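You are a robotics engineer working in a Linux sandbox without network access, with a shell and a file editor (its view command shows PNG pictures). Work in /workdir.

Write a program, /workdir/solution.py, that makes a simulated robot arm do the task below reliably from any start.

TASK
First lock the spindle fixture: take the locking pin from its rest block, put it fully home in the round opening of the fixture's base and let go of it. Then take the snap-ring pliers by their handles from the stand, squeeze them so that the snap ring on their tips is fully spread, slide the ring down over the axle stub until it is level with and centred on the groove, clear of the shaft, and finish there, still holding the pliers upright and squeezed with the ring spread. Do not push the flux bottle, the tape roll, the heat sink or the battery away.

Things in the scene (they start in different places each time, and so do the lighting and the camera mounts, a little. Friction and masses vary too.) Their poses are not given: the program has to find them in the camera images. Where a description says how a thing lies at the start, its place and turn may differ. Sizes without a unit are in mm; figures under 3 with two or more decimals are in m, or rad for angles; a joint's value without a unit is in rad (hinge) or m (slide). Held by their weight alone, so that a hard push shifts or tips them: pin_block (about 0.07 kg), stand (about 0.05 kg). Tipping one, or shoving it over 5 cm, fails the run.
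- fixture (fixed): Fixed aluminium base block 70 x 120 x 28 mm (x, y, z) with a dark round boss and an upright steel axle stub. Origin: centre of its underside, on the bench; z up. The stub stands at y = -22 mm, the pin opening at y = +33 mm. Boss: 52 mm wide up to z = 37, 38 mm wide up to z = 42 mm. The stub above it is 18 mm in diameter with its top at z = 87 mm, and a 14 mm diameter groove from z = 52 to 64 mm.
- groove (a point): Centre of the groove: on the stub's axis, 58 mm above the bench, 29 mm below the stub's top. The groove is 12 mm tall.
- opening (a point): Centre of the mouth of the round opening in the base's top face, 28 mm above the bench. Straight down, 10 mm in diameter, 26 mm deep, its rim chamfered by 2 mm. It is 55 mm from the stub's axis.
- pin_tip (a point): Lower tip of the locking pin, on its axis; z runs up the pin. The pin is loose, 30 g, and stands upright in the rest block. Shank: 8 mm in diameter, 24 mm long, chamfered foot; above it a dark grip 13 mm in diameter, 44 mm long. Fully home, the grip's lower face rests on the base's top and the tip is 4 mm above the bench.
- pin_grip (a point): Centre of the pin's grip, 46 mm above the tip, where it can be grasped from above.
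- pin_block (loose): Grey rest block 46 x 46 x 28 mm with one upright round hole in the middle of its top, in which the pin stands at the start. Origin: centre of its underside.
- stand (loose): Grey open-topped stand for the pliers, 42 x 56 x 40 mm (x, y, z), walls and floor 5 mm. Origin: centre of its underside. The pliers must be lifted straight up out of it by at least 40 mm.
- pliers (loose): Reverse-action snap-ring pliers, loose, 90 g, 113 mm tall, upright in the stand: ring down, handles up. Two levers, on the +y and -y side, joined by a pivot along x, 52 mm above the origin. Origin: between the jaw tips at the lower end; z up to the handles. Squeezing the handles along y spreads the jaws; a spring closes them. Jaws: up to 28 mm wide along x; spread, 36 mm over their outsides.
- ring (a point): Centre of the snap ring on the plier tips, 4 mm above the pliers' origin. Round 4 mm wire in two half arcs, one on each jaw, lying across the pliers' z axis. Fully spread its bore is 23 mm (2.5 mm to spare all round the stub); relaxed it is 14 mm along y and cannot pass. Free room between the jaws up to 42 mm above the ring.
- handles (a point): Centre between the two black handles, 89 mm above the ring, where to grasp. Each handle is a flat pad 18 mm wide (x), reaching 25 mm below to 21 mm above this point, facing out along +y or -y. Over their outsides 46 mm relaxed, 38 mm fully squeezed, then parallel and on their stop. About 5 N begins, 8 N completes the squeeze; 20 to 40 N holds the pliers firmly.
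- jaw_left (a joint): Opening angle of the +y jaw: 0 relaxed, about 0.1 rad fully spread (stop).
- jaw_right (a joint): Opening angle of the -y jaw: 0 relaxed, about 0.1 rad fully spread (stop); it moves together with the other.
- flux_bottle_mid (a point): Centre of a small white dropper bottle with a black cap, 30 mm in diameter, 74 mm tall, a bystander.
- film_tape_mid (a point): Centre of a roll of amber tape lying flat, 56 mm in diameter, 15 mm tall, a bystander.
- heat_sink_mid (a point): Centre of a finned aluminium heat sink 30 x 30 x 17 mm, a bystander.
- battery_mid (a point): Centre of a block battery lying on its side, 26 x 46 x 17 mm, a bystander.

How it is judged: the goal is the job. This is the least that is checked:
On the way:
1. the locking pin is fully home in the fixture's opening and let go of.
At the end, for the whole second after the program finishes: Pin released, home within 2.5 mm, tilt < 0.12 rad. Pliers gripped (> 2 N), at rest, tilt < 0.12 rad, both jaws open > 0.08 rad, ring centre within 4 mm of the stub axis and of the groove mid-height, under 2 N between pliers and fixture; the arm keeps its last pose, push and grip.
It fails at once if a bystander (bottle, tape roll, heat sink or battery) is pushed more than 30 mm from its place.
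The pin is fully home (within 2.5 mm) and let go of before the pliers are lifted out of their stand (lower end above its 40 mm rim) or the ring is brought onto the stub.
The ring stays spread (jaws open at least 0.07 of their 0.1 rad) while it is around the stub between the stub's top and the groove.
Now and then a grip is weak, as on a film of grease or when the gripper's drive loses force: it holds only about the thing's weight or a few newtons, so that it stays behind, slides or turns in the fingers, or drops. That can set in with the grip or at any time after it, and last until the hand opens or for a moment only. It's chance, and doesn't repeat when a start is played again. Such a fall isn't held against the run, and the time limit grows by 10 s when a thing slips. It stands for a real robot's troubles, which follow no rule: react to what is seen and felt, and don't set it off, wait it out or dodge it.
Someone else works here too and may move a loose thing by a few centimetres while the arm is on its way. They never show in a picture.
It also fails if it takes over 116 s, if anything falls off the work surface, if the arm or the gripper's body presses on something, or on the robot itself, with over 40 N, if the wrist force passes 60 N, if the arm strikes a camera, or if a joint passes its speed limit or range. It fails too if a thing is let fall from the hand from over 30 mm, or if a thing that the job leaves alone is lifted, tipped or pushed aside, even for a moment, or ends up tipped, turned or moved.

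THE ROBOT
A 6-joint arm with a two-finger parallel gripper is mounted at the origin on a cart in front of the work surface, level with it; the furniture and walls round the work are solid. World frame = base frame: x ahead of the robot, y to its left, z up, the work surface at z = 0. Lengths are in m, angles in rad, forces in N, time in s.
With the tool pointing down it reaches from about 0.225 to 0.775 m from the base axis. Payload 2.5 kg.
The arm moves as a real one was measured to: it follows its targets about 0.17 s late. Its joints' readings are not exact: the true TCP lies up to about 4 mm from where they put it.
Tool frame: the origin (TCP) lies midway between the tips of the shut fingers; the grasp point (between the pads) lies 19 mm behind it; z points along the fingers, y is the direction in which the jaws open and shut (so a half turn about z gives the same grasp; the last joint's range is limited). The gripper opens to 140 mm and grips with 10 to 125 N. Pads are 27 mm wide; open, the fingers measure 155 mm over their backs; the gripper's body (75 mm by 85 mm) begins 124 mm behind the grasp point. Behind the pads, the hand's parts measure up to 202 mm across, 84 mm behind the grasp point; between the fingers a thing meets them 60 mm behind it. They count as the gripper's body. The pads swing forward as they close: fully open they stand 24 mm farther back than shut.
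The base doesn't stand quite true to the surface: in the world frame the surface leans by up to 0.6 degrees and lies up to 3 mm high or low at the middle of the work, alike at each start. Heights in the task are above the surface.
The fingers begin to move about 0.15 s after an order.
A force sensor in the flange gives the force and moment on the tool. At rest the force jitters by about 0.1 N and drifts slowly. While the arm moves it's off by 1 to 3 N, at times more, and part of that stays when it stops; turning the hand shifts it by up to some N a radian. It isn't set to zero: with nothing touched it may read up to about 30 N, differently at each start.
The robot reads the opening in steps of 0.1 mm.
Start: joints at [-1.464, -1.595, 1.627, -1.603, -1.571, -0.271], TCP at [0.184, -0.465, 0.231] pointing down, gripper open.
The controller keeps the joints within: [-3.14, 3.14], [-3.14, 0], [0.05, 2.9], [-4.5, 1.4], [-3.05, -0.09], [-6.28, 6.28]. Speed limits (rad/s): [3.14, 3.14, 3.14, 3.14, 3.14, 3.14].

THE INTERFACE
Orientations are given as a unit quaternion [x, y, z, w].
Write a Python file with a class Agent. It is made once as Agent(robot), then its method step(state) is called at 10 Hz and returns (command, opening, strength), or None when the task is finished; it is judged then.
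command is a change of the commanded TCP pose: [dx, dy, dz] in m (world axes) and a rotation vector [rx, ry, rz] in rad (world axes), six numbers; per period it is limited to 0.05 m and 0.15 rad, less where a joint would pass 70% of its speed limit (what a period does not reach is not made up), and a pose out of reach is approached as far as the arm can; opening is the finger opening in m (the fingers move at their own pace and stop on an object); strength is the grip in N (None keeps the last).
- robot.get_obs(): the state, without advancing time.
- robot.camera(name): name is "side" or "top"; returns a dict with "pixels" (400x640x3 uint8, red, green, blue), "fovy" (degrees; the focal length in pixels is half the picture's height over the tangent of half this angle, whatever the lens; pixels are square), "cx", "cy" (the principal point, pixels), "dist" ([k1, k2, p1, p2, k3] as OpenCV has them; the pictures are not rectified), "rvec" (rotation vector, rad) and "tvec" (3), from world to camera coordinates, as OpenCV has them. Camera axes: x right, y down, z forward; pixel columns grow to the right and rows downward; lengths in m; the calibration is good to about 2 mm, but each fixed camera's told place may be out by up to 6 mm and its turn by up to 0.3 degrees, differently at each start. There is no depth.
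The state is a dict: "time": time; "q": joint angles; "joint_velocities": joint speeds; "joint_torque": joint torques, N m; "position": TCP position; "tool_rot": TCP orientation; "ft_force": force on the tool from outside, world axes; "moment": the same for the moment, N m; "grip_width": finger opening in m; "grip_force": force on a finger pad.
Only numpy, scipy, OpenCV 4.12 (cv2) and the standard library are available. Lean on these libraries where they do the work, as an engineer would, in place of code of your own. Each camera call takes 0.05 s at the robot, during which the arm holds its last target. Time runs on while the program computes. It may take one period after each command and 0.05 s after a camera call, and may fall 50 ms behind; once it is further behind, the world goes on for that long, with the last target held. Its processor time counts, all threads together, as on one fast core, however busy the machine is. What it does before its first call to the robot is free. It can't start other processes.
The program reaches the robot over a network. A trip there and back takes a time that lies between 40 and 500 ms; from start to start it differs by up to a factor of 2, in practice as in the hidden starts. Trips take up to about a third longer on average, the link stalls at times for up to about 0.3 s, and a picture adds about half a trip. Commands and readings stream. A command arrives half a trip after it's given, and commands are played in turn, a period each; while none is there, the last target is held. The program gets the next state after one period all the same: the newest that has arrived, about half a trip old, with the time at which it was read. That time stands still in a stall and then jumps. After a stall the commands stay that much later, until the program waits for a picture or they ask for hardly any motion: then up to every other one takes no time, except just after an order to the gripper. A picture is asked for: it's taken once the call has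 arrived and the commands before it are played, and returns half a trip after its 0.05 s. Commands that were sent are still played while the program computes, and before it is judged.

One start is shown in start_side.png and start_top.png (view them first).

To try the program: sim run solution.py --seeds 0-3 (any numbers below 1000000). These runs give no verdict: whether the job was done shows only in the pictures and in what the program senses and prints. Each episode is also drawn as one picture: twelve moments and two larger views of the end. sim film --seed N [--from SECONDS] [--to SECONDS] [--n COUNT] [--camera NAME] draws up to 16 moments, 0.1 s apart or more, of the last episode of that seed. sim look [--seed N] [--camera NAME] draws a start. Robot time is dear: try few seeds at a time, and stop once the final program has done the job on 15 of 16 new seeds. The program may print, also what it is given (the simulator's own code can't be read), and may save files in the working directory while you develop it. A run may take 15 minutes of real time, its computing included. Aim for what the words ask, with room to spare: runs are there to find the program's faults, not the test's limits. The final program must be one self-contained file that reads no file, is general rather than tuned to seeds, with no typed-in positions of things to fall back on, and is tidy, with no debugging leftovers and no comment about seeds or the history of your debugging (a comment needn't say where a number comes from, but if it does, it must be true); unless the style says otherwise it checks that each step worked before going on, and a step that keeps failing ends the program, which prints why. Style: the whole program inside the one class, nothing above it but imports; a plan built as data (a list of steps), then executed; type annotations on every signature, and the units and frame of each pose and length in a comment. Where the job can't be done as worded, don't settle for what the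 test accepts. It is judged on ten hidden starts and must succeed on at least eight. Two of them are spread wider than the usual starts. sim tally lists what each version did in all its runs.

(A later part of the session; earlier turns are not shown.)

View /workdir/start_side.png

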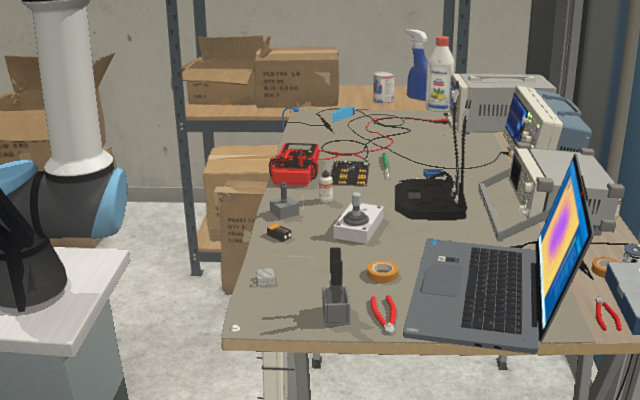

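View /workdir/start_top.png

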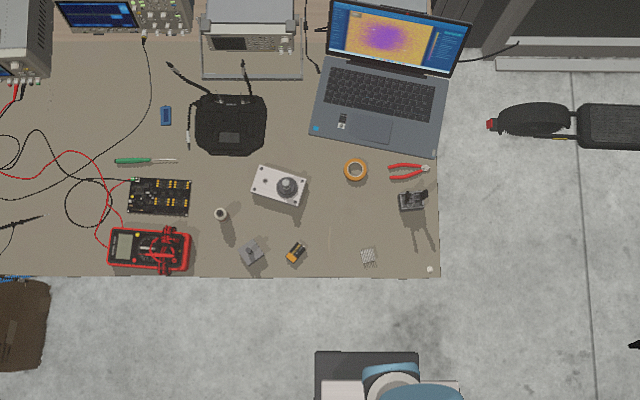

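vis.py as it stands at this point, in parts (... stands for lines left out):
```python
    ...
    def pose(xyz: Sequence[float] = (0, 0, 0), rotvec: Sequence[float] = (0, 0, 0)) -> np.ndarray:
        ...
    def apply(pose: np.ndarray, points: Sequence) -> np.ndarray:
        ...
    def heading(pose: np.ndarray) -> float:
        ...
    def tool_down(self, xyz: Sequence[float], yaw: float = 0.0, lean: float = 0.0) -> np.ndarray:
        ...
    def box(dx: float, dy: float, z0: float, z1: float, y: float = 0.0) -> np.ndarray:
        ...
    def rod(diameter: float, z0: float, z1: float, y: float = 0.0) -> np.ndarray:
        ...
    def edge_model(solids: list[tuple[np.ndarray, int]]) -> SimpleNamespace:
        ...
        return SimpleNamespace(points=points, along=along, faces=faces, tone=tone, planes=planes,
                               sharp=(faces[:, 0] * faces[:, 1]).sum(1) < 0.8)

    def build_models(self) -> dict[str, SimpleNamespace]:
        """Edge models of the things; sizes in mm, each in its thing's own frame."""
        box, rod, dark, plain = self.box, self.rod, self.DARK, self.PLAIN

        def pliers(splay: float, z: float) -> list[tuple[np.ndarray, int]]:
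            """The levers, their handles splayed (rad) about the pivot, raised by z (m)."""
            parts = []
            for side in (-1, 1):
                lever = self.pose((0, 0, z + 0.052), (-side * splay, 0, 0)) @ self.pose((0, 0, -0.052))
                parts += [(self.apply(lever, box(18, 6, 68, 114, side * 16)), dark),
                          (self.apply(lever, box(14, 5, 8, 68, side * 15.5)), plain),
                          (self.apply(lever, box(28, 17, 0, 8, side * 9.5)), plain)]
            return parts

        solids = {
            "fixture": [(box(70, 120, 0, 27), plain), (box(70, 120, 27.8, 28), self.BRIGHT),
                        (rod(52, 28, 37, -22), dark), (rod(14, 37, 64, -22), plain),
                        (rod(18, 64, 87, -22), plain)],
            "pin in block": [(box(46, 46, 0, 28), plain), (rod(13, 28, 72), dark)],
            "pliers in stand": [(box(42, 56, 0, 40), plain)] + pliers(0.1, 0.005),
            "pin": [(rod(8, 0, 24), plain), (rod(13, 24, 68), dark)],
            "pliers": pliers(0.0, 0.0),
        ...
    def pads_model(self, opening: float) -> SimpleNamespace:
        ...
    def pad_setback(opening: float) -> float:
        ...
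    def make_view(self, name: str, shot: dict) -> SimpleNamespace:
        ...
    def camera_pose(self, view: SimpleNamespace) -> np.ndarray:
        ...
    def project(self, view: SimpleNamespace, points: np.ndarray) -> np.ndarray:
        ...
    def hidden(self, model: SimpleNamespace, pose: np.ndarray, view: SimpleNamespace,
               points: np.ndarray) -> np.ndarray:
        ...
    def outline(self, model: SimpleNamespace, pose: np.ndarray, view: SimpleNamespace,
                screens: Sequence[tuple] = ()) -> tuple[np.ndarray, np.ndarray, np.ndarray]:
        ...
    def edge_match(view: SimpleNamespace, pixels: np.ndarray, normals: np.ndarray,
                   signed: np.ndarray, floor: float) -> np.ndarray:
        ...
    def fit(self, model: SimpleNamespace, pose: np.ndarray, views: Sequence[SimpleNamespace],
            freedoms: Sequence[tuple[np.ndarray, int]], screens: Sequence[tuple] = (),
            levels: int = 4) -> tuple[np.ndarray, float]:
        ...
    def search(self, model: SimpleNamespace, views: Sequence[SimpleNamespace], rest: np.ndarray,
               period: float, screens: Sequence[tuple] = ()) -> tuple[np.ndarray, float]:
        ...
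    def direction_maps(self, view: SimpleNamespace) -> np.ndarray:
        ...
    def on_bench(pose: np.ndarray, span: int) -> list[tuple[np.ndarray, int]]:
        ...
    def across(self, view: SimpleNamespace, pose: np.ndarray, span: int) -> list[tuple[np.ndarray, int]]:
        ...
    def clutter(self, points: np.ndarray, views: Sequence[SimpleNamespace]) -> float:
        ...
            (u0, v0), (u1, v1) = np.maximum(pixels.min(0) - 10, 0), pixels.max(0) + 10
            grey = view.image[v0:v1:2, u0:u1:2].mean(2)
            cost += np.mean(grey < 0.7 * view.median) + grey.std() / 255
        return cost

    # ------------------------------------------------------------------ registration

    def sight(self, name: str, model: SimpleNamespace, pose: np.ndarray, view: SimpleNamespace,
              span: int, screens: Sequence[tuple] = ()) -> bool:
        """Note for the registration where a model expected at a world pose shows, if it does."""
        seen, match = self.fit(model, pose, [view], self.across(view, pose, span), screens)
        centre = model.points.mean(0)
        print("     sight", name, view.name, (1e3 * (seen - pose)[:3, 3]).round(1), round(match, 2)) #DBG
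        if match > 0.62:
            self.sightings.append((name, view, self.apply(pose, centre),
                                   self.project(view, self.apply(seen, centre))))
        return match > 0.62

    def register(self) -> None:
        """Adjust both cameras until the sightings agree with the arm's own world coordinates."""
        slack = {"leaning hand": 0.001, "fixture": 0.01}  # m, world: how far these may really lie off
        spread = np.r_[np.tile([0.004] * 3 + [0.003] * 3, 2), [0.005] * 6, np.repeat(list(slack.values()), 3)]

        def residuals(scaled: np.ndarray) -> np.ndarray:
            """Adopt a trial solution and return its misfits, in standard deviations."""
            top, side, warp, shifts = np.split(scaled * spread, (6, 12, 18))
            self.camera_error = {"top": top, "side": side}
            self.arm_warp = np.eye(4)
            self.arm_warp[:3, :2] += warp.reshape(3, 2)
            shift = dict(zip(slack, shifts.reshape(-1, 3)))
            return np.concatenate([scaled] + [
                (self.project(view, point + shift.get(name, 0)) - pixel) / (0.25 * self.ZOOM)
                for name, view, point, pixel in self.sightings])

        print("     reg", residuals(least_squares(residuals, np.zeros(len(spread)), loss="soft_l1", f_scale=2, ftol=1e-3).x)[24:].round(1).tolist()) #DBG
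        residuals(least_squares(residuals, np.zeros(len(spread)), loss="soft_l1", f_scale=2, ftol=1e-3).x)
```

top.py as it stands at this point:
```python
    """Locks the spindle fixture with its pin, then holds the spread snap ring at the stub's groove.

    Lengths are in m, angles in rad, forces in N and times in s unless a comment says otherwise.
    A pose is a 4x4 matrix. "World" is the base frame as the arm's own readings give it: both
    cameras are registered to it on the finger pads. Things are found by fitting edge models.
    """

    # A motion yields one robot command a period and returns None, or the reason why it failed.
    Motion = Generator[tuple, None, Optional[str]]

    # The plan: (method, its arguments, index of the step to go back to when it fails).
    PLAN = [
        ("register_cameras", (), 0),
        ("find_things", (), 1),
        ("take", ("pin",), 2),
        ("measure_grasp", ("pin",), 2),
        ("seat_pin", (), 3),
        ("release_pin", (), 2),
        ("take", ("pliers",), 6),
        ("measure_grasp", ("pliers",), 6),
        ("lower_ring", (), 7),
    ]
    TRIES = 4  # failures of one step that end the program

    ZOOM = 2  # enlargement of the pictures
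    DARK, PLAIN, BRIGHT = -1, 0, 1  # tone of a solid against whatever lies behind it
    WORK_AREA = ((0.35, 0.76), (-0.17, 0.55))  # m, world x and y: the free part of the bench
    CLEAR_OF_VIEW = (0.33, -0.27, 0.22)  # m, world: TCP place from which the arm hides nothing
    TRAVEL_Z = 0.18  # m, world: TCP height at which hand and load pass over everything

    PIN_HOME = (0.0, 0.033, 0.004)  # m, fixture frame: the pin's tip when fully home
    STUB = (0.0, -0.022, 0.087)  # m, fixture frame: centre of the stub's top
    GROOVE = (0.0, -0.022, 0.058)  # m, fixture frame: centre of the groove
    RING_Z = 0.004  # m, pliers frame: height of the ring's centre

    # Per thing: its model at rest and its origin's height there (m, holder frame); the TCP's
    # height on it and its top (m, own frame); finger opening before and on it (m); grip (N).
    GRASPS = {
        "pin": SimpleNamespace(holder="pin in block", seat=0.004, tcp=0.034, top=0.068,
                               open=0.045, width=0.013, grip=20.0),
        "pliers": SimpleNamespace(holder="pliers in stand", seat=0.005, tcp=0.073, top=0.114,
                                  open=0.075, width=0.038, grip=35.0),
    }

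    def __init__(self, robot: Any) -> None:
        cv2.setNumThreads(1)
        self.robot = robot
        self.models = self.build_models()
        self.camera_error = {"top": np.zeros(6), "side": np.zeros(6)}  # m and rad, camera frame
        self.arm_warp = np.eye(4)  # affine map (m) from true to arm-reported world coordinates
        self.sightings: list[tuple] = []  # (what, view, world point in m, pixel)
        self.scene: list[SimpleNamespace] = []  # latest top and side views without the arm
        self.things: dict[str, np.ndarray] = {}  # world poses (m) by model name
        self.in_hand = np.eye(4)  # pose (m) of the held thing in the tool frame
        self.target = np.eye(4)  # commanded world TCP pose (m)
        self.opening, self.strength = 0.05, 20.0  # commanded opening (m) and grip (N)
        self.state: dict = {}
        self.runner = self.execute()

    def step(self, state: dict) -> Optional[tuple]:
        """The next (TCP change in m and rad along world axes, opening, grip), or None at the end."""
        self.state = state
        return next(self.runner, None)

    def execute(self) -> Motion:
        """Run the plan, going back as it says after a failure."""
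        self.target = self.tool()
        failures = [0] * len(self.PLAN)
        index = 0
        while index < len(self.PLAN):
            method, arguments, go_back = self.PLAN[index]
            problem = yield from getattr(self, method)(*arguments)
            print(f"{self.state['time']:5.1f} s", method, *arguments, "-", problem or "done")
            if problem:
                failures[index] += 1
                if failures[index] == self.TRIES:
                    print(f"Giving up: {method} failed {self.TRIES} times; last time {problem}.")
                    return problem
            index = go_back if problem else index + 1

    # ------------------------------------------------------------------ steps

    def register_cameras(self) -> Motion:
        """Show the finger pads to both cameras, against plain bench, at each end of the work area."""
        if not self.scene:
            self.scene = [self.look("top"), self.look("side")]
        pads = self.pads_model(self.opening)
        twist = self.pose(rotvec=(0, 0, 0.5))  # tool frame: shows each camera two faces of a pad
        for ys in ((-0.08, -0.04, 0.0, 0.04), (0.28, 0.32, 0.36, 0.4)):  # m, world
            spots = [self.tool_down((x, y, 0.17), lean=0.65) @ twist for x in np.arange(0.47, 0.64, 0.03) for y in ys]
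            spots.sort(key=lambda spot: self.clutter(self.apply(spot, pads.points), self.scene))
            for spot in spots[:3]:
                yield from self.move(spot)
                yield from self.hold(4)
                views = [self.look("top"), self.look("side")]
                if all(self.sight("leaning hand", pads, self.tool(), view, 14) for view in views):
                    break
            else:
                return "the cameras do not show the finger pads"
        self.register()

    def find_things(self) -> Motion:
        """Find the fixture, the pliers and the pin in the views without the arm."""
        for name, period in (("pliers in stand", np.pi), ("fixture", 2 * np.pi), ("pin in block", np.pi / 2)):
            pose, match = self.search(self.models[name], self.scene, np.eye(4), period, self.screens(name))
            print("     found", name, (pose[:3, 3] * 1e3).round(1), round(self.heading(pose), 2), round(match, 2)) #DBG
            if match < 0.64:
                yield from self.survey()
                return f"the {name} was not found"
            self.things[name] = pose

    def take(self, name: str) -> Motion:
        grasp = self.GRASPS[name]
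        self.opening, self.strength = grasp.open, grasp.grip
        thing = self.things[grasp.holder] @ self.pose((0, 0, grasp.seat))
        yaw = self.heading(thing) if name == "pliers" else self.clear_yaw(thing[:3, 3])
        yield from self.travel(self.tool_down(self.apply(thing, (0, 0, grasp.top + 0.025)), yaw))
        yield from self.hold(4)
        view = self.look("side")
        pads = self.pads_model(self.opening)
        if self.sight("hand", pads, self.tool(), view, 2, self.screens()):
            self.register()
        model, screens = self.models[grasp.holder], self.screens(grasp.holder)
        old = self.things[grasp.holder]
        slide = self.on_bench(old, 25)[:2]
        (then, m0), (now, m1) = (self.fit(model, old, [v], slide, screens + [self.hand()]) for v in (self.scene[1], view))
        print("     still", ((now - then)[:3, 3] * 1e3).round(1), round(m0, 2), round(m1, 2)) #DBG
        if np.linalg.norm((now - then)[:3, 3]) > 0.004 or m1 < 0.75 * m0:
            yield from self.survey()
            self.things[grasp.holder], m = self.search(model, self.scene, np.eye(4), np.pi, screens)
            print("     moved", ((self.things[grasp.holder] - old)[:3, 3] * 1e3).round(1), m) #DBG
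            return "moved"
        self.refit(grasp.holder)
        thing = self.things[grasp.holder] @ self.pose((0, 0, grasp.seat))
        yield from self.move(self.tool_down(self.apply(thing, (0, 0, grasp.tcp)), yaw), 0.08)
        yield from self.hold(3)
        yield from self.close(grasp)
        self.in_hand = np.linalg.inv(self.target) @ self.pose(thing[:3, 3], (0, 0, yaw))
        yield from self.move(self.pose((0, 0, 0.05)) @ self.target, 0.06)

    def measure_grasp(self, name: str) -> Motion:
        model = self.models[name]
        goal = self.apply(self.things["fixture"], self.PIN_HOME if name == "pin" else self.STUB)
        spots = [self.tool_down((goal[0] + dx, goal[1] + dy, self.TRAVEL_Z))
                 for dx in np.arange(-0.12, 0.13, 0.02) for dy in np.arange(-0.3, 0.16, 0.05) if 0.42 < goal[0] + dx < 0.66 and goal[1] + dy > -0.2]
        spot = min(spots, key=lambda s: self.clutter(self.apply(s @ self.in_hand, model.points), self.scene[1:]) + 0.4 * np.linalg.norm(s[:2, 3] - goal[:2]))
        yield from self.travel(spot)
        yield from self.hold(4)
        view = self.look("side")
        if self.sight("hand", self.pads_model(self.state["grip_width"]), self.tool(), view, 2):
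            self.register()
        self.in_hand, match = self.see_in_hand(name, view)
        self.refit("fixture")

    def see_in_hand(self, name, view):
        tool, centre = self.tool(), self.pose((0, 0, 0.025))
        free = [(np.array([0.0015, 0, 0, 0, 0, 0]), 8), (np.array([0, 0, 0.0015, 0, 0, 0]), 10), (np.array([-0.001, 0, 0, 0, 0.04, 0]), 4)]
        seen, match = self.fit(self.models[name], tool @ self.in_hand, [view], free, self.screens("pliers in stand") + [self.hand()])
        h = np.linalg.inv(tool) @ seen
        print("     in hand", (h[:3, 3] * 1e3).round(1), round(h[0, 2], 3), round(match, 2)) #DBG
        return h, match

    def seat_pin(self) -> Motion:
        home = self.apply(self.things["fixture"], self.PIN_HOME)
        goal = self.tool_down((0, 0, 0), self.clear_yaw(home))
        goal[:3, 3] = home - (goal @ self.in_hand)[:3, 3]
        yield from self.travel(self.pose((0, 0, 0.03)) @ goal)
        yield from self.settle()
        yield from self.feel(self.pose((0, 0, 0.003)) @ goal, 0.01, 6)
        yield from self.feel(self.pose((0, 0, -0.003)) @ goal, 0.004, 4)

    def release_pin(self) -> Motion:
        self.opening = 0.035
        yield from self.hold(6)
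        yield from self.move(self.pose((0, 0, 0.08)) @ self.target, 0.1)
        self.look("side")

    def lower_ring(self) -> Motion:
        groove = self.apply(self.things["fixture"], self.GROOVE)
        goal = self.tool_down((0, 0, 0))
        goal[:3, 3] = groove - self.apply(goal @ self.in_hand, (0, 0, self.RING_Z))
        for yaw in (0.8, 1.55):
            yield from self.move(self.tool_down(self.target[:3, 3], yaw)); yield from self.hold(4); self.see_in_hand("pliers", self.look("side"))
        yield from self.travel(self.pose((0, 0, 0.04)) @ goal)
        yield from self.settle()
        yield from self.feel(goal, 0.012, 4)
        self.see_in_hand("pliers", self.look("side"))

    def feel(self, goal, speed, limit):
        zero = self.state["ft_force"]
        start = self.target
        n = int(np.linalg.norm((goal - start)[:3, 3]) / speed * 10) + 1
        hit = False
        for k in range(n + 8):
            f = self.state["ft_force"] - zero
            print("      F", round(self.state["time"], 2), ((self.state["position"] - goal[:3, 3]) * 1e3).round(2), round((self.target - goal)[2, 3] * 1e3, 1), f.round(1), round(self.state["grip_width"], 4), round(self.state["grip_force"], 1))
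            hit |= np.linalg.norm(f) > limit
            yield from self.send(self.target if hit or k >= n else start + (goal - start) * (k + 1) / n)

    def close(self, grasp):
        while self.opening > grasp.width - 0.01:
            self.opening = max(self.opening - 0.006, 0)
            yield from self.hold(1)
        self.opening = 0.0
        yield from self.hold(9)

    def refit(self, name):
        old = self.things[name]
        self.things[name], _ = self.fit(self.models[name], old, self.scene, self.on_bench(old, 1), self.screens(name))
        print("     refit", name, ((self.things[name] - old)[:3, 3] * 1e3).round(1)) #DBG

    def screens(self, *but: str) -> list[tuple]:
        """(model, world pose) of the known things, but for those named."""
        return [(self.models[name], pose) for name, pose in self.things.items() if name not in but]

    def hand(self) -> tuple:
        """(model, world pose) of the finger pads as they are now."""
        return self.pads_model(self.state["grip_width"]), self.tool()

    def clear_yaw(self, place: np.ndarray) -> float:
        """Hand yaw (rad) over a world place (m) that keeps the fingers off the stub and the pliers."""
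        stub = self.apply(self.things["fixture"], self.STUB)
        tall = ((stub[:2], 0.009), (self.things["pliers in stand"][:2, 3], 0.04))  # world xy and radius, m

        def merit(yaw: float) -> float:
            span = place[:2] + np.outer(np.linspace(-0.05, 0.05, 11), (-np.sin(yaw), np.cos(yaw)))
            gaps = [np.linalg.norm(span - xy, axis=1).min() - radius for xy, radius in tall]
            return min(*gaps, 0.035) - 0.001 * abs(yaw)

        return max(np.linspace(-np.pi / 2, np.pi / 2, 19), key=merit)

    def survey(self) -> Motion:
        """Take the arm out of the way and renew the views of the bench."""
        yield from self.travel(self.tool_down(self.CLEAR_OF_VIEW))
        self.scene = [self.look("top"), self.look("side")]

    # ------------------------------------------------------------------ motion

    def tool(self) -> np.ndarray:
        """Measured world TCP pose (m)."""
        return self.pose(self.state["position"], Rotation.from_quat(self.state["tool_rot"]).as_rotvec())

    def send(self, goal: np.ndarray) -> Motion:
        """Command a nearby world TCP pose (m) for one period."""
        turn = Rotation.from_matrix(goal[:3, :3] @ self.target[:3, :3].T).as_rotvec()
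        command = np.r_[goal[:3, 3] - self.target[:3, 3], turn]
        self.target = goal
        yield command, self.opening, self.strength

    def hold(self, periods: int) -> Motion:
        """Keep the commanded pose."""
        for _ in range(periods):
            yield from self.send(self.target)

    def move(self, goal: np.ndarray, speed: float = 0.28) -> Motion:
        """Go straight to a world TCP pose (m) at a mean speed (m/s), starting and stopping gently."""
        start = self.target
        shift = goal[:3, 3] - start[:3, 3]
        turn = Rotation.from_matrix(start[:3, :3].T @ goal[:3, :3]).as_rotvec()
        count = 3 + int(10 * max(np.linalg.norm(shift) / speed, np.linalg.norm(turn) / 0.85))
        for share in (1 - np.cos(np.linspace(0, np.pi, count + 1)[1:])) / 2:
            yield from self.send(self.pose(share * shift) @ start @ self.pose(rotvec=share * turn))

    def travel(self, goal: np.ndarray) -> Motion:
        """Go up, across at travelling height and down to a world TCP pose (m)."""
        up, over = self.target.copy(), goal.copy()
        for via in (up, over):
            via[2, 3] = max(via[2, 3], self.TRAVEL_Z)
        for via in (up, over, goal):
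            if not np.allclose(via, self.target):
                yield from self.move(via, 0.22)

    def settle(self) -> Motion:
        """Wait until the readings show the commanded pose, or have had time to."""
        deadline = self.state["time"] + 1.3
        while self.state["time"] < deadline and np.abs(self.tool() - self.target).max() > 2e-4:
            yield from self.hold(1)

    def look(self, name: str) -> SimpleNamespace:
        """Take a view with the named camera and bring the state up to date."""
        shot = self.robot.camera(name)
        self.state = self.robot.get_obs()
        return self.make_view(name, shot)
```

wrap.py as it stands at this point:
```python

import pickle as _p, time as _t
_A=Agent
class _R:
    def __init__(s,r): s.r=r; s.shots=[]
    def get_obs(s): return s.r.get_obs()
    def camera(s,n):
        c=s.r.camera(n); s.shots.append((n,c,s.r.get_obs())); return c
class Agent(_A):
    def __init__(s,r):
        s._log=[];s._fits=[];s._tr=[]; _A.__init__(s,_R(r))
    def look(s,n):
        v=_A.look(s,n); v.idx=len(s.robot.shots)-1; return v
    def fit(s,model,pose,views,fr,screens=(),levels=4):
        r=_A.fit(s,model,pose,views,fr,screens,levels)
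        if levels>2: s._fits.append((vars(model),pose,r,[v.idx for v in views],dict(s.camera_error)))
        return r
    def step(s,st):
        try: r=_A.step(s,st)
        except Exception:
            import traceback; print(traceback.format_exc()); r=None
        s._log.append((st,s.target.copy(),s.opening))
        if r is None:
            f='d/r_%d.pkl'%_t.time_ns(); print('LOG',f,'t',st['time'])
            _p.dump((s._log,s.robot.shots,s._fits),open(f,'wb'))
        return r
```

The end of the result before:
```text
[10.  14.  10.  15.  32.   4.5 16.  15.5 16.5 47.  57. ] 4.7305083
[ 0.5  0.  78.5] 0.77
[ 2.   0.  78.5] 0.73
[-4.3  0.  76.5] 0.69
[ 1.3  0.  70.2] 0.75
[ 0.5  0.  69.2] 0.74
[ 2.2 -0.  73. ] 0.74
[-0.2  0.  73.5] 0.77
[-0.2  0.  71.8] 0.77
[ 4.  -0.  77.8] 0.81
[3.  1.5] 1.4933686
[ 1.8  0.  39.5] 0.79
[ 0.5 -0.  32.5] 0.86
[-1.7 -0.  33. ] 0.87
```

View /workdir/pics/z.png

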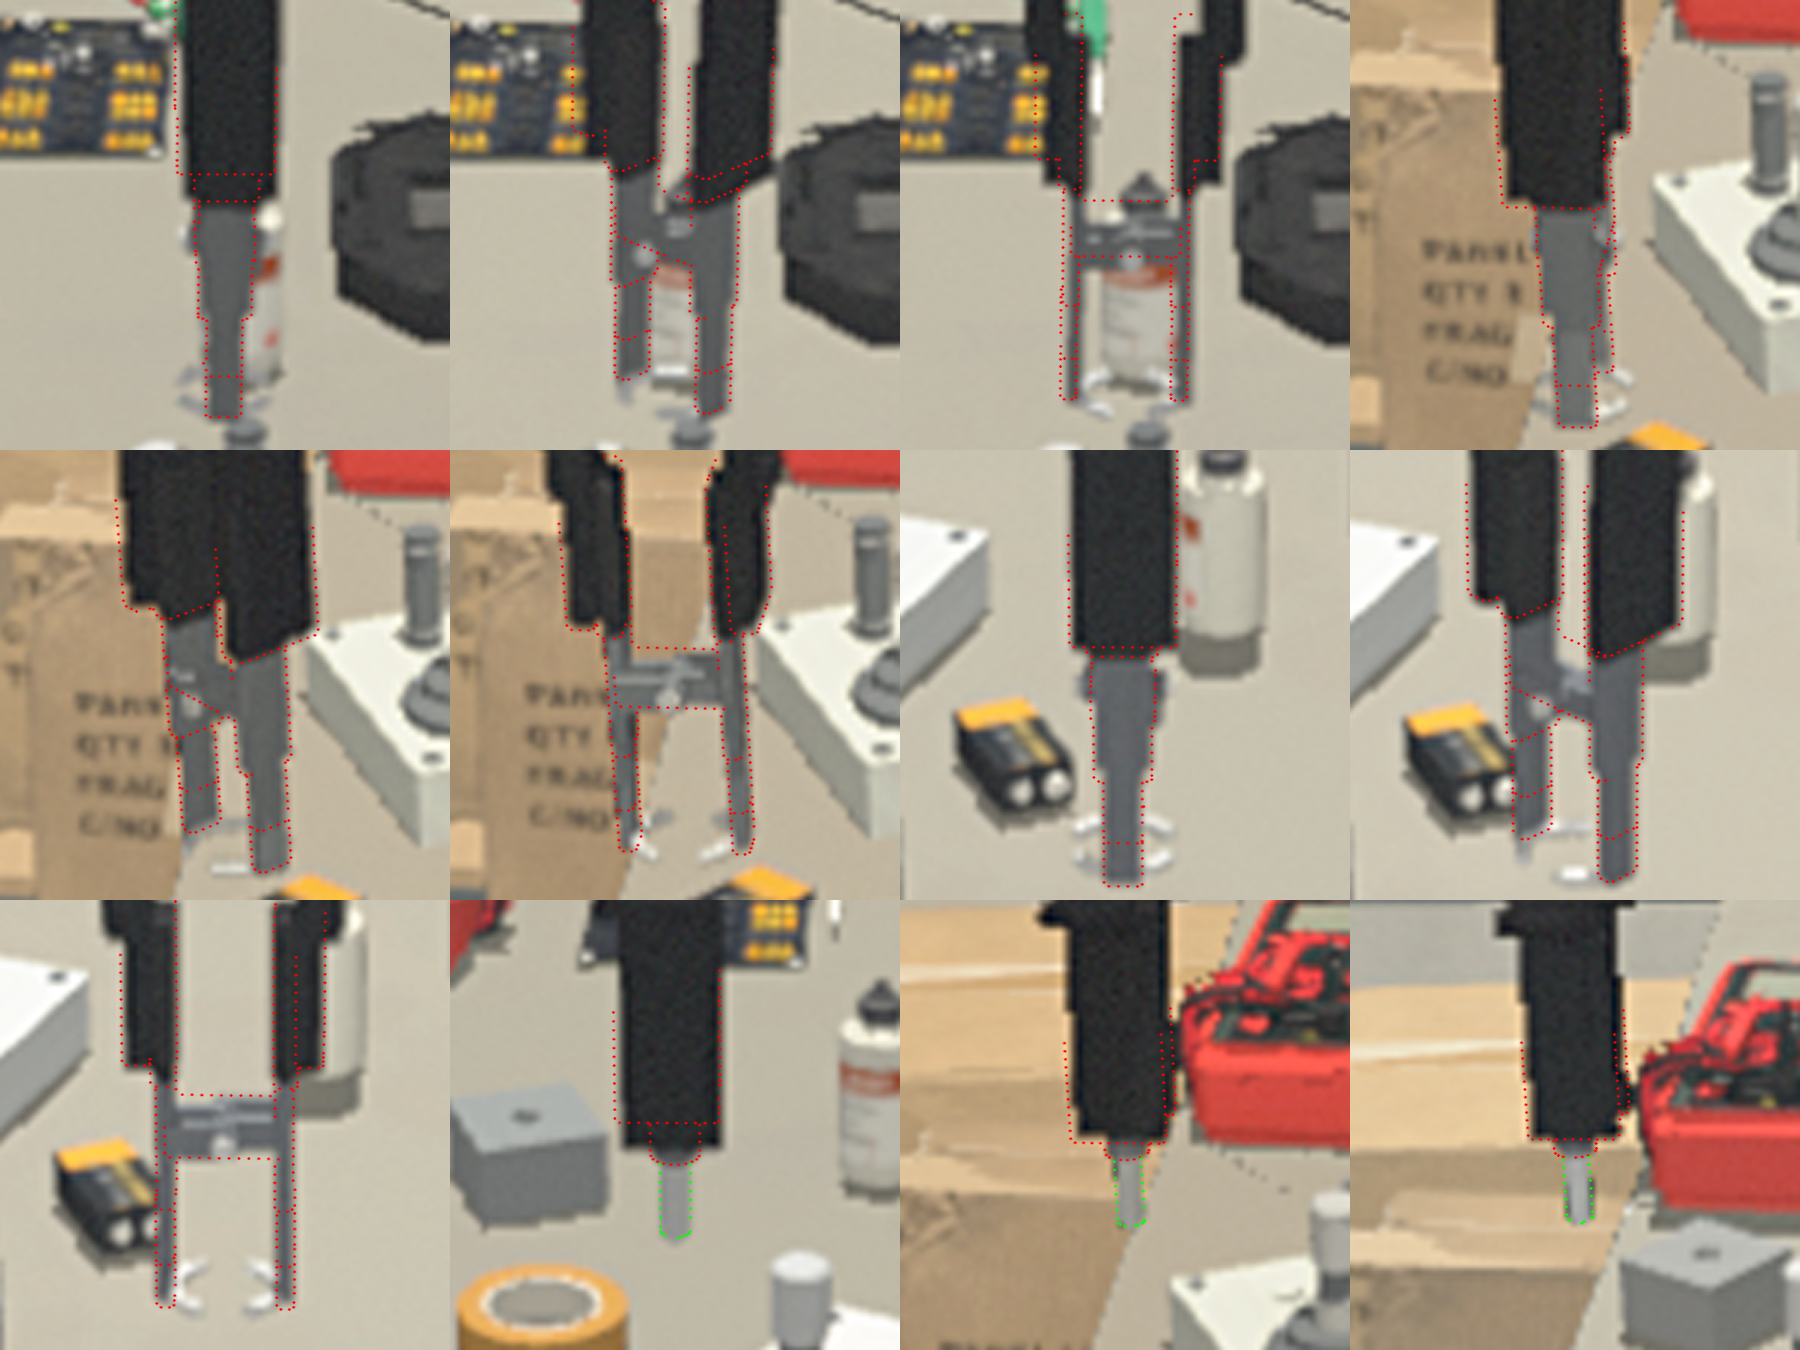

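```bash
cd /workdir; python3 - <<'E'
s=open('vis.py').read()
s=s.replace('''            parts = []
''','''            parts = [(box(16, 31, 47, 57) + (0, 0, z), steel)]
''').replace('def pliers(splay: float, z: float)','def pliers(splay: float, z: float, steel: int)').replace("raised by z (m).","raised by z (m); steel is a tone.")
s=s.replace("box(14, 5, 8, 68, side * 15.5)), plain)","box(15, 4.5, 32, 70, side * 15.7)), steel)").replace("box(28, 17, 0, 8, side * 9.5)), plain)","box(10, 4.2, 0, 34, side * 15.7)), steel)")
s=s.replace("pliers(0.1, 0.005)","pliers(0.1, 0.005, plain)").replace("pliers(0.0, 0.0)","pliers(0.0, 0.0, dark)").replace("(rod(8, 0, 24), plain)","(np.r_[rod(4, 0, 1), rod(8, 2, 25)], plain)")
i=s.index('        slack = {');j=s.index('        def residuals')
s=s[:i]+'''        # Expected sizes of: each camera's error (m and rad, camera frame); the arm's error per m of
        # world x and y; the change (m, world) in the arm's error when the hand leans.
        spread = np.r_[np.tile([0.004] * 3 + [0.003] * 3, 2), [0.005] * 6, [0.001] * 3]

'''+s[j:]
s=s.replace("warp, shifts = np","warp, lean = np").replace("            shift = dict(zip(slack, shifts.reshape(-1, 3)))\n","").replace("shift.get(name, 0)","leaning * lean").replace("for name, view, point, pixel in","for view, point, pixel, leaning in")
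i=s.index('    def sight(');j=s.index('    def register(')
s=s[:i]+'''    def sight_hand(self, view: SimpleNamespace, span: int) -> bool:
        """Note for the registration where a view shows the finger pads, if it shows them well."""
        pads, tool = self.hand()
        seen, match = self.fit(pads, tool, [view], self.across(view, tool, span), self.screens())
        print("     sight", view.name, (1e3 * (seen - tool)[:3, 3]).round(1), round(match, 2)) #DBG
        if match < 0.65:
            return False
        self.sightings.append((view, tool[:3, 3], self.project(view, seen[:3, 3]), tool[2, 2] > -0.95))
        return True

'''+s[j:]
s='\n'.join(l for l in s.split('\n') if 'print("     reg' not in l)
open('vis.py','w').write(s)

s=open('top.py').read()
s=s.replace('self.sight("leaning hand", pads, self.tool(), view, 14)','self.sight_hand(view, 14)').replace("tcp=0.034","tcp=0.038").replace("tcp=0.073","tcp=0.068").replace("width=0.013, grip=20.0","width=0.012, grip=18.0").replace("width=0.038, grip=35","width=0.036, grip=35")
s=s.replace("# (what, view, world point in m, pixel)","# (view, world TCP in m, its pixel, whether leaning)")
i=s.index('    def take(');j=s.index('    def screens(')
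s=s[:i]+'''    def take(self, name: str) -> Motion:
        """Hover over a thing, make sure that it is still there, grip it and lift it out of its holder."""
        grasp = self.GRASPS[name]
        self.opening, self.strength = grasp.open, grasp.grip
        yield from self.travel(self.grasp_pose(name, grasp.top + 0.025))
        yield from self.hold(4)
        view = self.look("side")
        if self.sight_hand(view, 2):
            self.register()
            self.refit(grasp.holder)
        if self.has_moved(grasp.holder, view):
            return (yield from self.find_again(name))
        yield from self.move(self.grasp_pose(name, grasp.tcp), 0.09)
        yield from self.hold(2)
        while self.opening > grasp.width - 0.01:  # gently, lest the first pad to arrive knock it over
            self.opening -= 0.006
            yield from self.hold(1)
        self.opening = 0.0
        yield from self.wait_for(lambda: self.grip_is_firm(name), 1.6)
        if not self.grip_is_firm(name):
            yield from self.let_go(grasp.open)
            return "the grip did not become firm"
        self.in_hand = self.pose((0, 0, grasp.tcp), (np.pi, 0, 0))
        self.taken_at = self.target @ self.in_hand
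        yield from self.move(self.pose((0, 0, 0.05)) @ self.target, 0.07)

    def measure_grasp(self, name: str) -> Motion:
        """Hold a thing against plain bench near the fixture and see how it sits between the pads."""
        x, y, _ = self.things["fixture"][:3, 3]
        points = self.apply(self.in_hand, self.models[name].points)
        spots = [self.tool_down((px, py, self.TRAVEL_Z)) for px in np.arange(0.45, 0.67, 0.015)
                 for py in np.arange(max(y - 0.35, -0.2), y + 0.1, 0.04)]
        yield from self.travel(min(spots, key=lambda spot: self.clutter(self.apply(spot, points), self.scene[1:])
                                   + 0.25 * np.hypot(*(spot[:2, 3] - (x, y)))))
        yield from self.hold(4)
        view = self.look("side")
        if self.sight_hand(view, 2):
            self.register()
            self.refit("fixture")
        if not self.see_in_hand(name, view):
            return f"the {name} is not in the hand"

    def seat_pin(self) -> Motion:
        """Feel the pin into the opening and press it down until its grip rests on the base."""
        home = self.apply(self.things["fixture"], self.PIN_HOME)
        problem = yield from self.enter(self.tool_for(home + (0, 0, 0.024), self.clear_yaw(home)), 0.004)
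        if problem:
            return problem
        yield from self.move(self.pose((0, 0, -0.018)) @ self.target, 0.025)
        yield from self.settle()
        push = yield from self.creep(0.006, 0.0012)
        print("     bottom", push, ((self.tool() @ self.in_hand)[:3, 3] - home).round(4) * 1e3) #DBG

    def release_pin(self) -> Motion:
        """Let go of the pin, rise, and see that it stands fully home."""
        yield from self.let_go(0.035)
        yield from self.move(self.pose((0, 0, self.TRAVEL_Z - self.target[2, 3])) @ self.target, 0.15)
        home = self.things["fixture"] @ self.pose(self.PIN_HOME)
        view = self.look("side")
        seen, match = self.fit(self.models["pin"], home, [view], [(np.r_[0, 0, 0.0015, 0, 0, 0], 2), (np.r_[0.0005 * home[0, :3], 0, 0, 0], 1)], self.screens("pin in block"))
        print("     home", ((seen - home)[:3, 3] * 1e3).round(1), round(match, 2)) #DBG
        del self.things["pin in block"]
        self.things["pin"] = home

    def lower_ring(self) -> Motion:
        """Feel the spread ring over the stub's top and take it down to the groove."""
        top, groove = self.apply(self.things["fixture"], [self.STUB, self.GROOVE]) - (0, 0, self.RING_Z)
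        problem = yield from self.enter(self.tool_for(top + (0, 0, 0.003), 0.0), 0.004)
        if problem:
            return problem
        yield from self.move(self.pose((0, 0, groove[2] - (self.target @ self.in_hand)[2, 3])) @ self.target, 0.03)
        yield from self.hold(4)
        self.see_in_hand("pliers", self.look("side"))
        print("     end", (self.state["ft_force"] - self.force_zero).round(1)) #DBG

    # ------------------------------------------------------------------ parts of steps

    def grasp_pose(self, name: str, height: float) -> np.ndarray:
        """World TCP pose (m) on the axis of a thing in its holder, at a height (m) in the thing's frame."""
        grasp = self.GRASPS[name]
        holder = self.things[grasp.holder]
        yaw = self.heading(holder) if name == "pliers" else self.clear_yaw(holder[:3, 3])
        return self.tool_down(self.apply(holder, (0, 0, grasp.seat + height)), yaw)

    def tool_for(self, origin: np.ndarray, yaw: float) -> np.ndarray:
        """World TCP pose (m) that holds the thing upright at a yaw (rad), its origin at a world point (m)."""
        return self.pose(origin, (0, 0, yaw)) @ np.linalg.inv(self.in_hand)

    def has_moved(self, name: str, view: SimpleNamespace) -> bool:
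        """Whether a side view shows a thing somewhere else than it was found, or not at all."""
        known = self.things[name]
        (then, match_then), (now, match_now) = (
            self.fit(self.models[name], known, [v], self.on_bench(known, span)[:2], self.screens(name) + [self.hand()])
            for v, span in ((self.scene[1], 1), (view, 25)))
        print("     still", ((now - then)[:3, 3] * 1e3).round(1), round(match_then, 2), round(match_now, 2)) #DBG
        return np.linalg.norm((now - then)[:3, 3]) > 0.005 or match_now < 0.75 * match_then

    def find_again(self, name: str) -> Motion:
        grasp = self.GRASPS[name]
        yield from self.survey()
        old = self.things[grasp.holder]
        self.things[grasp.holder], m = self.search(self.models[grasp.holder], self.scene, np.eye(4), np.pi, self.screens(grasp.holder))
        print("     moved", ((self.things[grasp.holder] - old)[:3, 3] * 1e3).round(1), m) #DBG
        return "moved"

    def refit(self, name: str) -> None:
        """Refine a thing's world pose in the scene views, after the registration has improved."""
        known = self.things[name]
        self.things[name], _ = self.fit(self.models[name], known, self.scene, self.on_bench(known, 1), self.screens(name))

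    def see_in_hand(self, name: str, view: SimpleNamespace) -> bool:
        """Update the held thing's pose in the tool frame from a view; False if it does not show."""
        model, tool = self.models[name], self.tool()
        screens = self.screens(self.GRASPS[name].holder) + [self.hand()]
        slide = [(np.array([0.001, 0, 0, 0, 0, 0]), 8), (np.array([0, 0, 0.001, 0, 0, 0]), 2)]
        seen, match = self.fit(model, tool @ self.in_hand, [view], slide, screens)
        loose = [(np.array([0.0015, 0, 0, 0, 0, 0]), 10), (np.array([0, 0, 0.002, 0, 0, 0]), 15), (np.array([-0.001, 0, 0, 0, 0.04, 0]), 6)]
        seen2, match2 = self.fit(model, tool @ self.in_hand, [view], loose, screens)
        self.in_hand = np.linalg.inv(tool) @ seen
        h = np.linalg.inv(tool) @ seen2 #DBG
        print("     in hand", (self.in_hand[:3, 3] * 1e3).round(1), round(match, 2), (h[:3, 3] * 1e3).round(1), round(h[0, 2], 3), round(match2, 2)) #DBG
        return match > 0.5

    def grip_is_firm(self, name: str) -> bool:
        """Whether the fingers stand at the thing's width and press on it about as hard as ordered."""
        grasp = self.GRASPS[name]
        return abs(self.state["grip_width"] - grasp.width) < 0.003 and self.state["grip_force"] > 0.6 * grasp.grip

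    def let_go(self, opening: float) -> Motion:
        """Open the fingers to an opening (m) and wait until they are there."""
        self.opening = opening
        yield from self.wait_for(lambda: self.state["grip_width"] > opening - 0.003, 2.0)

    def enter(self, mouth: np.ndarray, depth: float) -> Motion:
        """Feel the held thing down by depth (m) past the world TCP pose (m) at which it meets a rim."""
        nudges = iter([(0, 0.003), (0, -0.003), (0.003, 0), (-0.003, 0), (0, 0.006), (0, -0.006)])  # m, world
        offset = np.zeros(2)
        yield from self.travel(self.pose((0, 0, 0.003)) @ mouth)
        for _ in range(6):
            yield from self.settle()
            self.force_zero = self.state["ft_force"]
            push = yield from self.creep(0.003 + depth, 0.0024)
            print("     enter", push, (self.state["ft_force"] - self.force_zero).round(1)) #DBG
            if push is None:
                return None
            sideways = np.linalg.norm(push[:2])  # a chamfer pushes towards the middle; a flat does not
            offset = offset + 0.0018 * push[:2] / sideways if sideways > 0.5 * push[2] else np.array(next(nudges))
            yield from self.move(self.pose((0, 0, mouth[2, 3] + 0.003 - self.target[2, 3])) @ self.target)
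            yield from self.move(self.pose((*offset, 0.003)) @ mouth)
        return "the way in stays blocked"

    def creep(self, distance: float, lead: float) -> Generator[tuple, None, Optional[np.ndarray]]:
        """Go down by distance (m) until something resists; returns that force (N, world) or None.

        The command never runs more than lead (m) ahead of the readings, which bounds the force
        however late they come.
        """
        zero, floor = self.state["ft_force"], self.target[2, 3] - distance
        deadline = self.state["time"] + 8.0
        while self.state["position"][2] > floor + 0.0005 and self.state["time"] < deadline:
            push = self.state["ft_force"] - zero
            if push[2] > 4.0:
                yield from self.send(self.pose((0, 0, self.state["position"][2] - self.target[2, 3])) @ self.target)
                return push
            height = max(floor, self.state["position"][2] - lead, self.target[2, 3] - lead / 4)
            yield from self.send(self.pose((0, 0, height - self.target[2, 3])) @ self.target)
        return None

    def wait_for(self, condition: Callable[[], bool], patience: float) -> Motion:
        """Keep the commanded pose until a condition holds, for at most patience (s)."""
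        deadline = self.state["time"] + patience
        while self.state["time"] < deadline and not condition():
            yield from self.hold(1)

'''+s[j:]
s=s.replace('''        deadline = self.state["time"] + 1.3
        while self.state["time"] < deadline and np.abs(self.tool() - self.target).max() > 2e-4:
            yield from self.hold(1)
''','''        yield from self.wait_for(lambda: np.linalg.norm(self.state["position"] - self.target[:3, 3]) < 3e-4, 1.5)
''')
open('top.py','w').write(s)
s=open('wrap.py').read()
s=s.replace("dict(s.camera_error)))","dict(s.camera_error),s.arm_warp.copy()))").replace("_A=Agent","_A=Agent; np.set_printoptions(suppress=True,precision=2)")
s=s.replace("        s._log.append(","""        if s.opening==0 and len(s._log)>12 and s._log[-12][2]==0:
            o=s._log[-1][0]
            if abs(o['grip_force']-st['grip_force'])>3 or abs(o['grip_width']-st['grip_width'])>.0005: print('   !!GRIP',round(st['time'],1),round(st['grip_force'],1),round(st['grip_width'],4))
        s._log.append(""")
open('wrap.py','w').write(s)
E
cat > go.sh <<'E'
cat head.py top.py vis.py wrap.py > dev.py; sim run dev.py --seeds $1 > o.txt; cat o.txt >> all.txt
awk '/^seed.*:/&&!/drawn/{s=$2+0} /LOG/{system("mv "$2" d/s"s".pkl")}' o.txt
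grep -v -e printed: -e drawn -e LOG o.txt | sed 's/peaks (.*limit)://' | grep -v -E "${2:-xxxx}"
E
bash go.sh 3-10 'sight|- done|found'
```

```text
seed 3: ran (48.56 s, 3.87 s of it while the program computed)
   {'wrist_N': 13.28, 'joint_speed': 0.46}
         still [-0.2  2.   0. ] 0.69 0.6
         in hand [ 0.6 -0.  37.3] 0.93 [ 0.8  0.  37.3] -0.005 0.93
         enter None [-0.1  0.1 -0.9]
         bottom [0.1  0.92 5.02] [ 0.2 -0.  -1.3]
         home [ 0.6  0.  -0.4] 0.93
         still [0.2 0.8 0. ] 0.82 0.72
         in hand [-0.1  0.  66.9] 0.74 [-0.9 -0.  67.5] 0.035 0.77
         enter None [-0.5 -0.  -0.1]
         in hand [ 0.1  0.  67.6] 0.78 [ 0.1  0.  67.9] 0.005 0.78
         end [ 0.2 -0.4  0.2]
seed 4: ran (49.98 s, 3.77 s of it while the program computed)
   {'wrist_N': 11.67, 'joint_speed': 0.38}
         still [0.  1.3 0. ] 0.82 0.73
         in hand [ 0.2 -0.  36.7] 0.93 [ 0.1 -0.  36.8] 0.005 0.93
         enter None [0.2 0.5 1.2]
         bottom [-1.98  0.15  6.38] [0.5 0.  0.8]
         home [0.2 0.  0.4] 0.97
         still [0.2 0.  0. ] 0.82 0.76
         in hand [ 0.8  0.  67. ] 0.8 [ 0.1  0.  67. ] 0.04 0.78
         enter None [-1.2  0.2  0.2]
         in hand [ 1.  0. 66.] 0.83 [ 0.8  0.  66. ] 0.005 0.83
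         end [-0.   0.4  0.4]
seed 5: ran (52.84 s, 3.94 s of it while the program computed)
   {'wrist_N': 13.04, 'joint_speed': 0.42}
         still [-0.2  0.3  0. ] 0.92 0.91
         in hand [ 0.  -0.  37.6] 0.95 [ 0.1 -0.  37.5] -0.01 0.95
         enter None [0.6 0.8 0.4]
         bottom [-1.33 -0.77  5.62] [0.3 0.1 0. ]
         home [-0.6  0.  -1.3] 0.96
         still [0. 3. 0.] 0.79 0.78
         in hand [ 0.4  0.  65. ] 0.77 [-1.   0.  65.3] 0.05 0.86
         enter None [-0.5  0.2  0.3]
         in hand [ 0.1  0.  66.2] 0.78 [-0.1  0.  66. ] 0.01 0.77
         end [-0.1  0.3 -0.6]
seed 6: ran (50.18 s, 3.73 s of it while the program computed)
   {'wrist_N': 15.52, 'joint_speed': 0.33}
         still [0.  0.5 0. ] 0.91 0.89
         in hand [ 0.4 -0.  38.1] 0.92 [ 0.7  0.  38. ] -0.02 0.91
         enter None [0.7 0.3 0.2]
         bottom [-0.77 -0.21  4.88] [0.4 0.1 0.5]
         home [0.9 0.  0.2] 0.95
         still [0. 0. 0.] 0.79 0.78
         in hand [-0.6 -0.  67.6] 0.81 [-0.7  0.  67.8] 0.005 0.8
         enter None [-0.6  0.6  0.3]
         in hand [ 0.  -0.  69.1] 0.74 [-0.4  0.  68.9] 0.015 0.77
         end [-0.5  0.4  0.9]
seed 7: stopped at 15.38 s: the force at the wrist passed 60 N (15.38 s, 2.94 s of it while the program computed)
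   {'wrist_N': 64.73, 'joint_speed': 0.32}
seed 8: ran (56.74 s, 3.52 s of it while the program computed)
   {'wrist_N': 15.82, 'joint_speed': 0.38}
         still [-0.5  2.5  0. ] 0.9 0.8
         in hand [ 0.1 -0.  35.9] 0.94 [ 0.3 -0.  36. ] -0.01 0.94
         enter None [-0.2  0.4  0.3]
         bottom [-1.35 -0.37  4.77] [ 0.3 -0.  -0.5]
         home [-0.9  0.  -0.9] 0.77
         still [-0.3  1.8  0. ] 0.72 0.69
         in hand [ 0.5  0.  64.2] 0.75 [-0.7  0.  63.7] 0.06 0.79
         enter None [0.4 0.5 0.4]
         in hand [ 0.6  0.  63.8] 0.65 [ 0.4  0.  63.5] 0.01 0.66
         end [-0.1  0.1 -0.3]
seed 9: ran (71.98 s, 4.47 s of it while the program computed)
   {'wrist_N': 11.61, 'joint_speed': 0.46}
         still [0.2 0.  0. ] 0.88 0.86
       !!GRIP 19.5 0.0 0.0108
       !!GRIP 19.5 0.0 0.0014
       !!GRIP 19.6 0.0 0.0
         in hand [-2.  -0.  34.2] 0.43 [-8.5  0.  25.5] 0.04 0.56
     21.8 s measure_grasp pin - the pin is not in the hand
         still [0.2 0.  0. ] 0.88 0.86
       !!GRIP 27.9 4.1 0.0126
       !!GRIP 28.3 0.0 0.0004
         in hand [-1.9  0.  34.2] 0.44 [-8.5  0.  25. ] 0.04 0.55
     30.6 s measure_grasp pin - the pin is not in the hand
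         still [0. 0. 0.] 0.87 0.85
         in hand [ 0.6  0.  38.4] 0.93 [ 0.6  0.  38.3] 0.005 0.93
         enter None [ 1.1  1.4 -0.7]
         bottom [-2.07  0.17  5.58] [ 0.3  0.3 -1.4]
         home [-0.5  0.   0. ] 0.94
         still [-0.2  0.5  0. ] 0.83 0.82
         in hand [-1.   0.  66.9] 0.79 [-2.1  0.  66.5] 0.045 0.82
         enter None [-0.3  0.7 -0.2]
         in hand [-0.9  0.  66.8] 0.77 [-1.6  0.  66.9] 0.03 0.77
         end [-0.8  0.4 -0.5]
seed 10: ran (54.46 s, 3.43 s of it while the program computed)
   {'wrist_N': 14.1, 'joint_speed': 0.37}
         still [0. 0. 0.] 0.73 0.56
         in hand [-0.8  0.  38. ] 0.91 [-0.6  0.  38. ] -0.005 0.91
         enter None [0.7 0.5 0.5]
         bottom [-1.33  0.16  5.4 ] [ 0.5  0.1 -0.6]
         home [ 0.2  0.  -0.8] 0.87
         still [-0.5  0.3  0. ] 0.76 0.71
         in hand [-0.5  0.  66. ] 0.8 [-1.6  0.  66.2] 0.04 0.82
         enter None [ 0.2 -0.  -0.8]
         in hand [-0.2  0.  67.8] 0.76 [-0.7 -0.  67.5] 0.015 0.76
         end [ 0.9 -0.4 -0.5]
8 run
```

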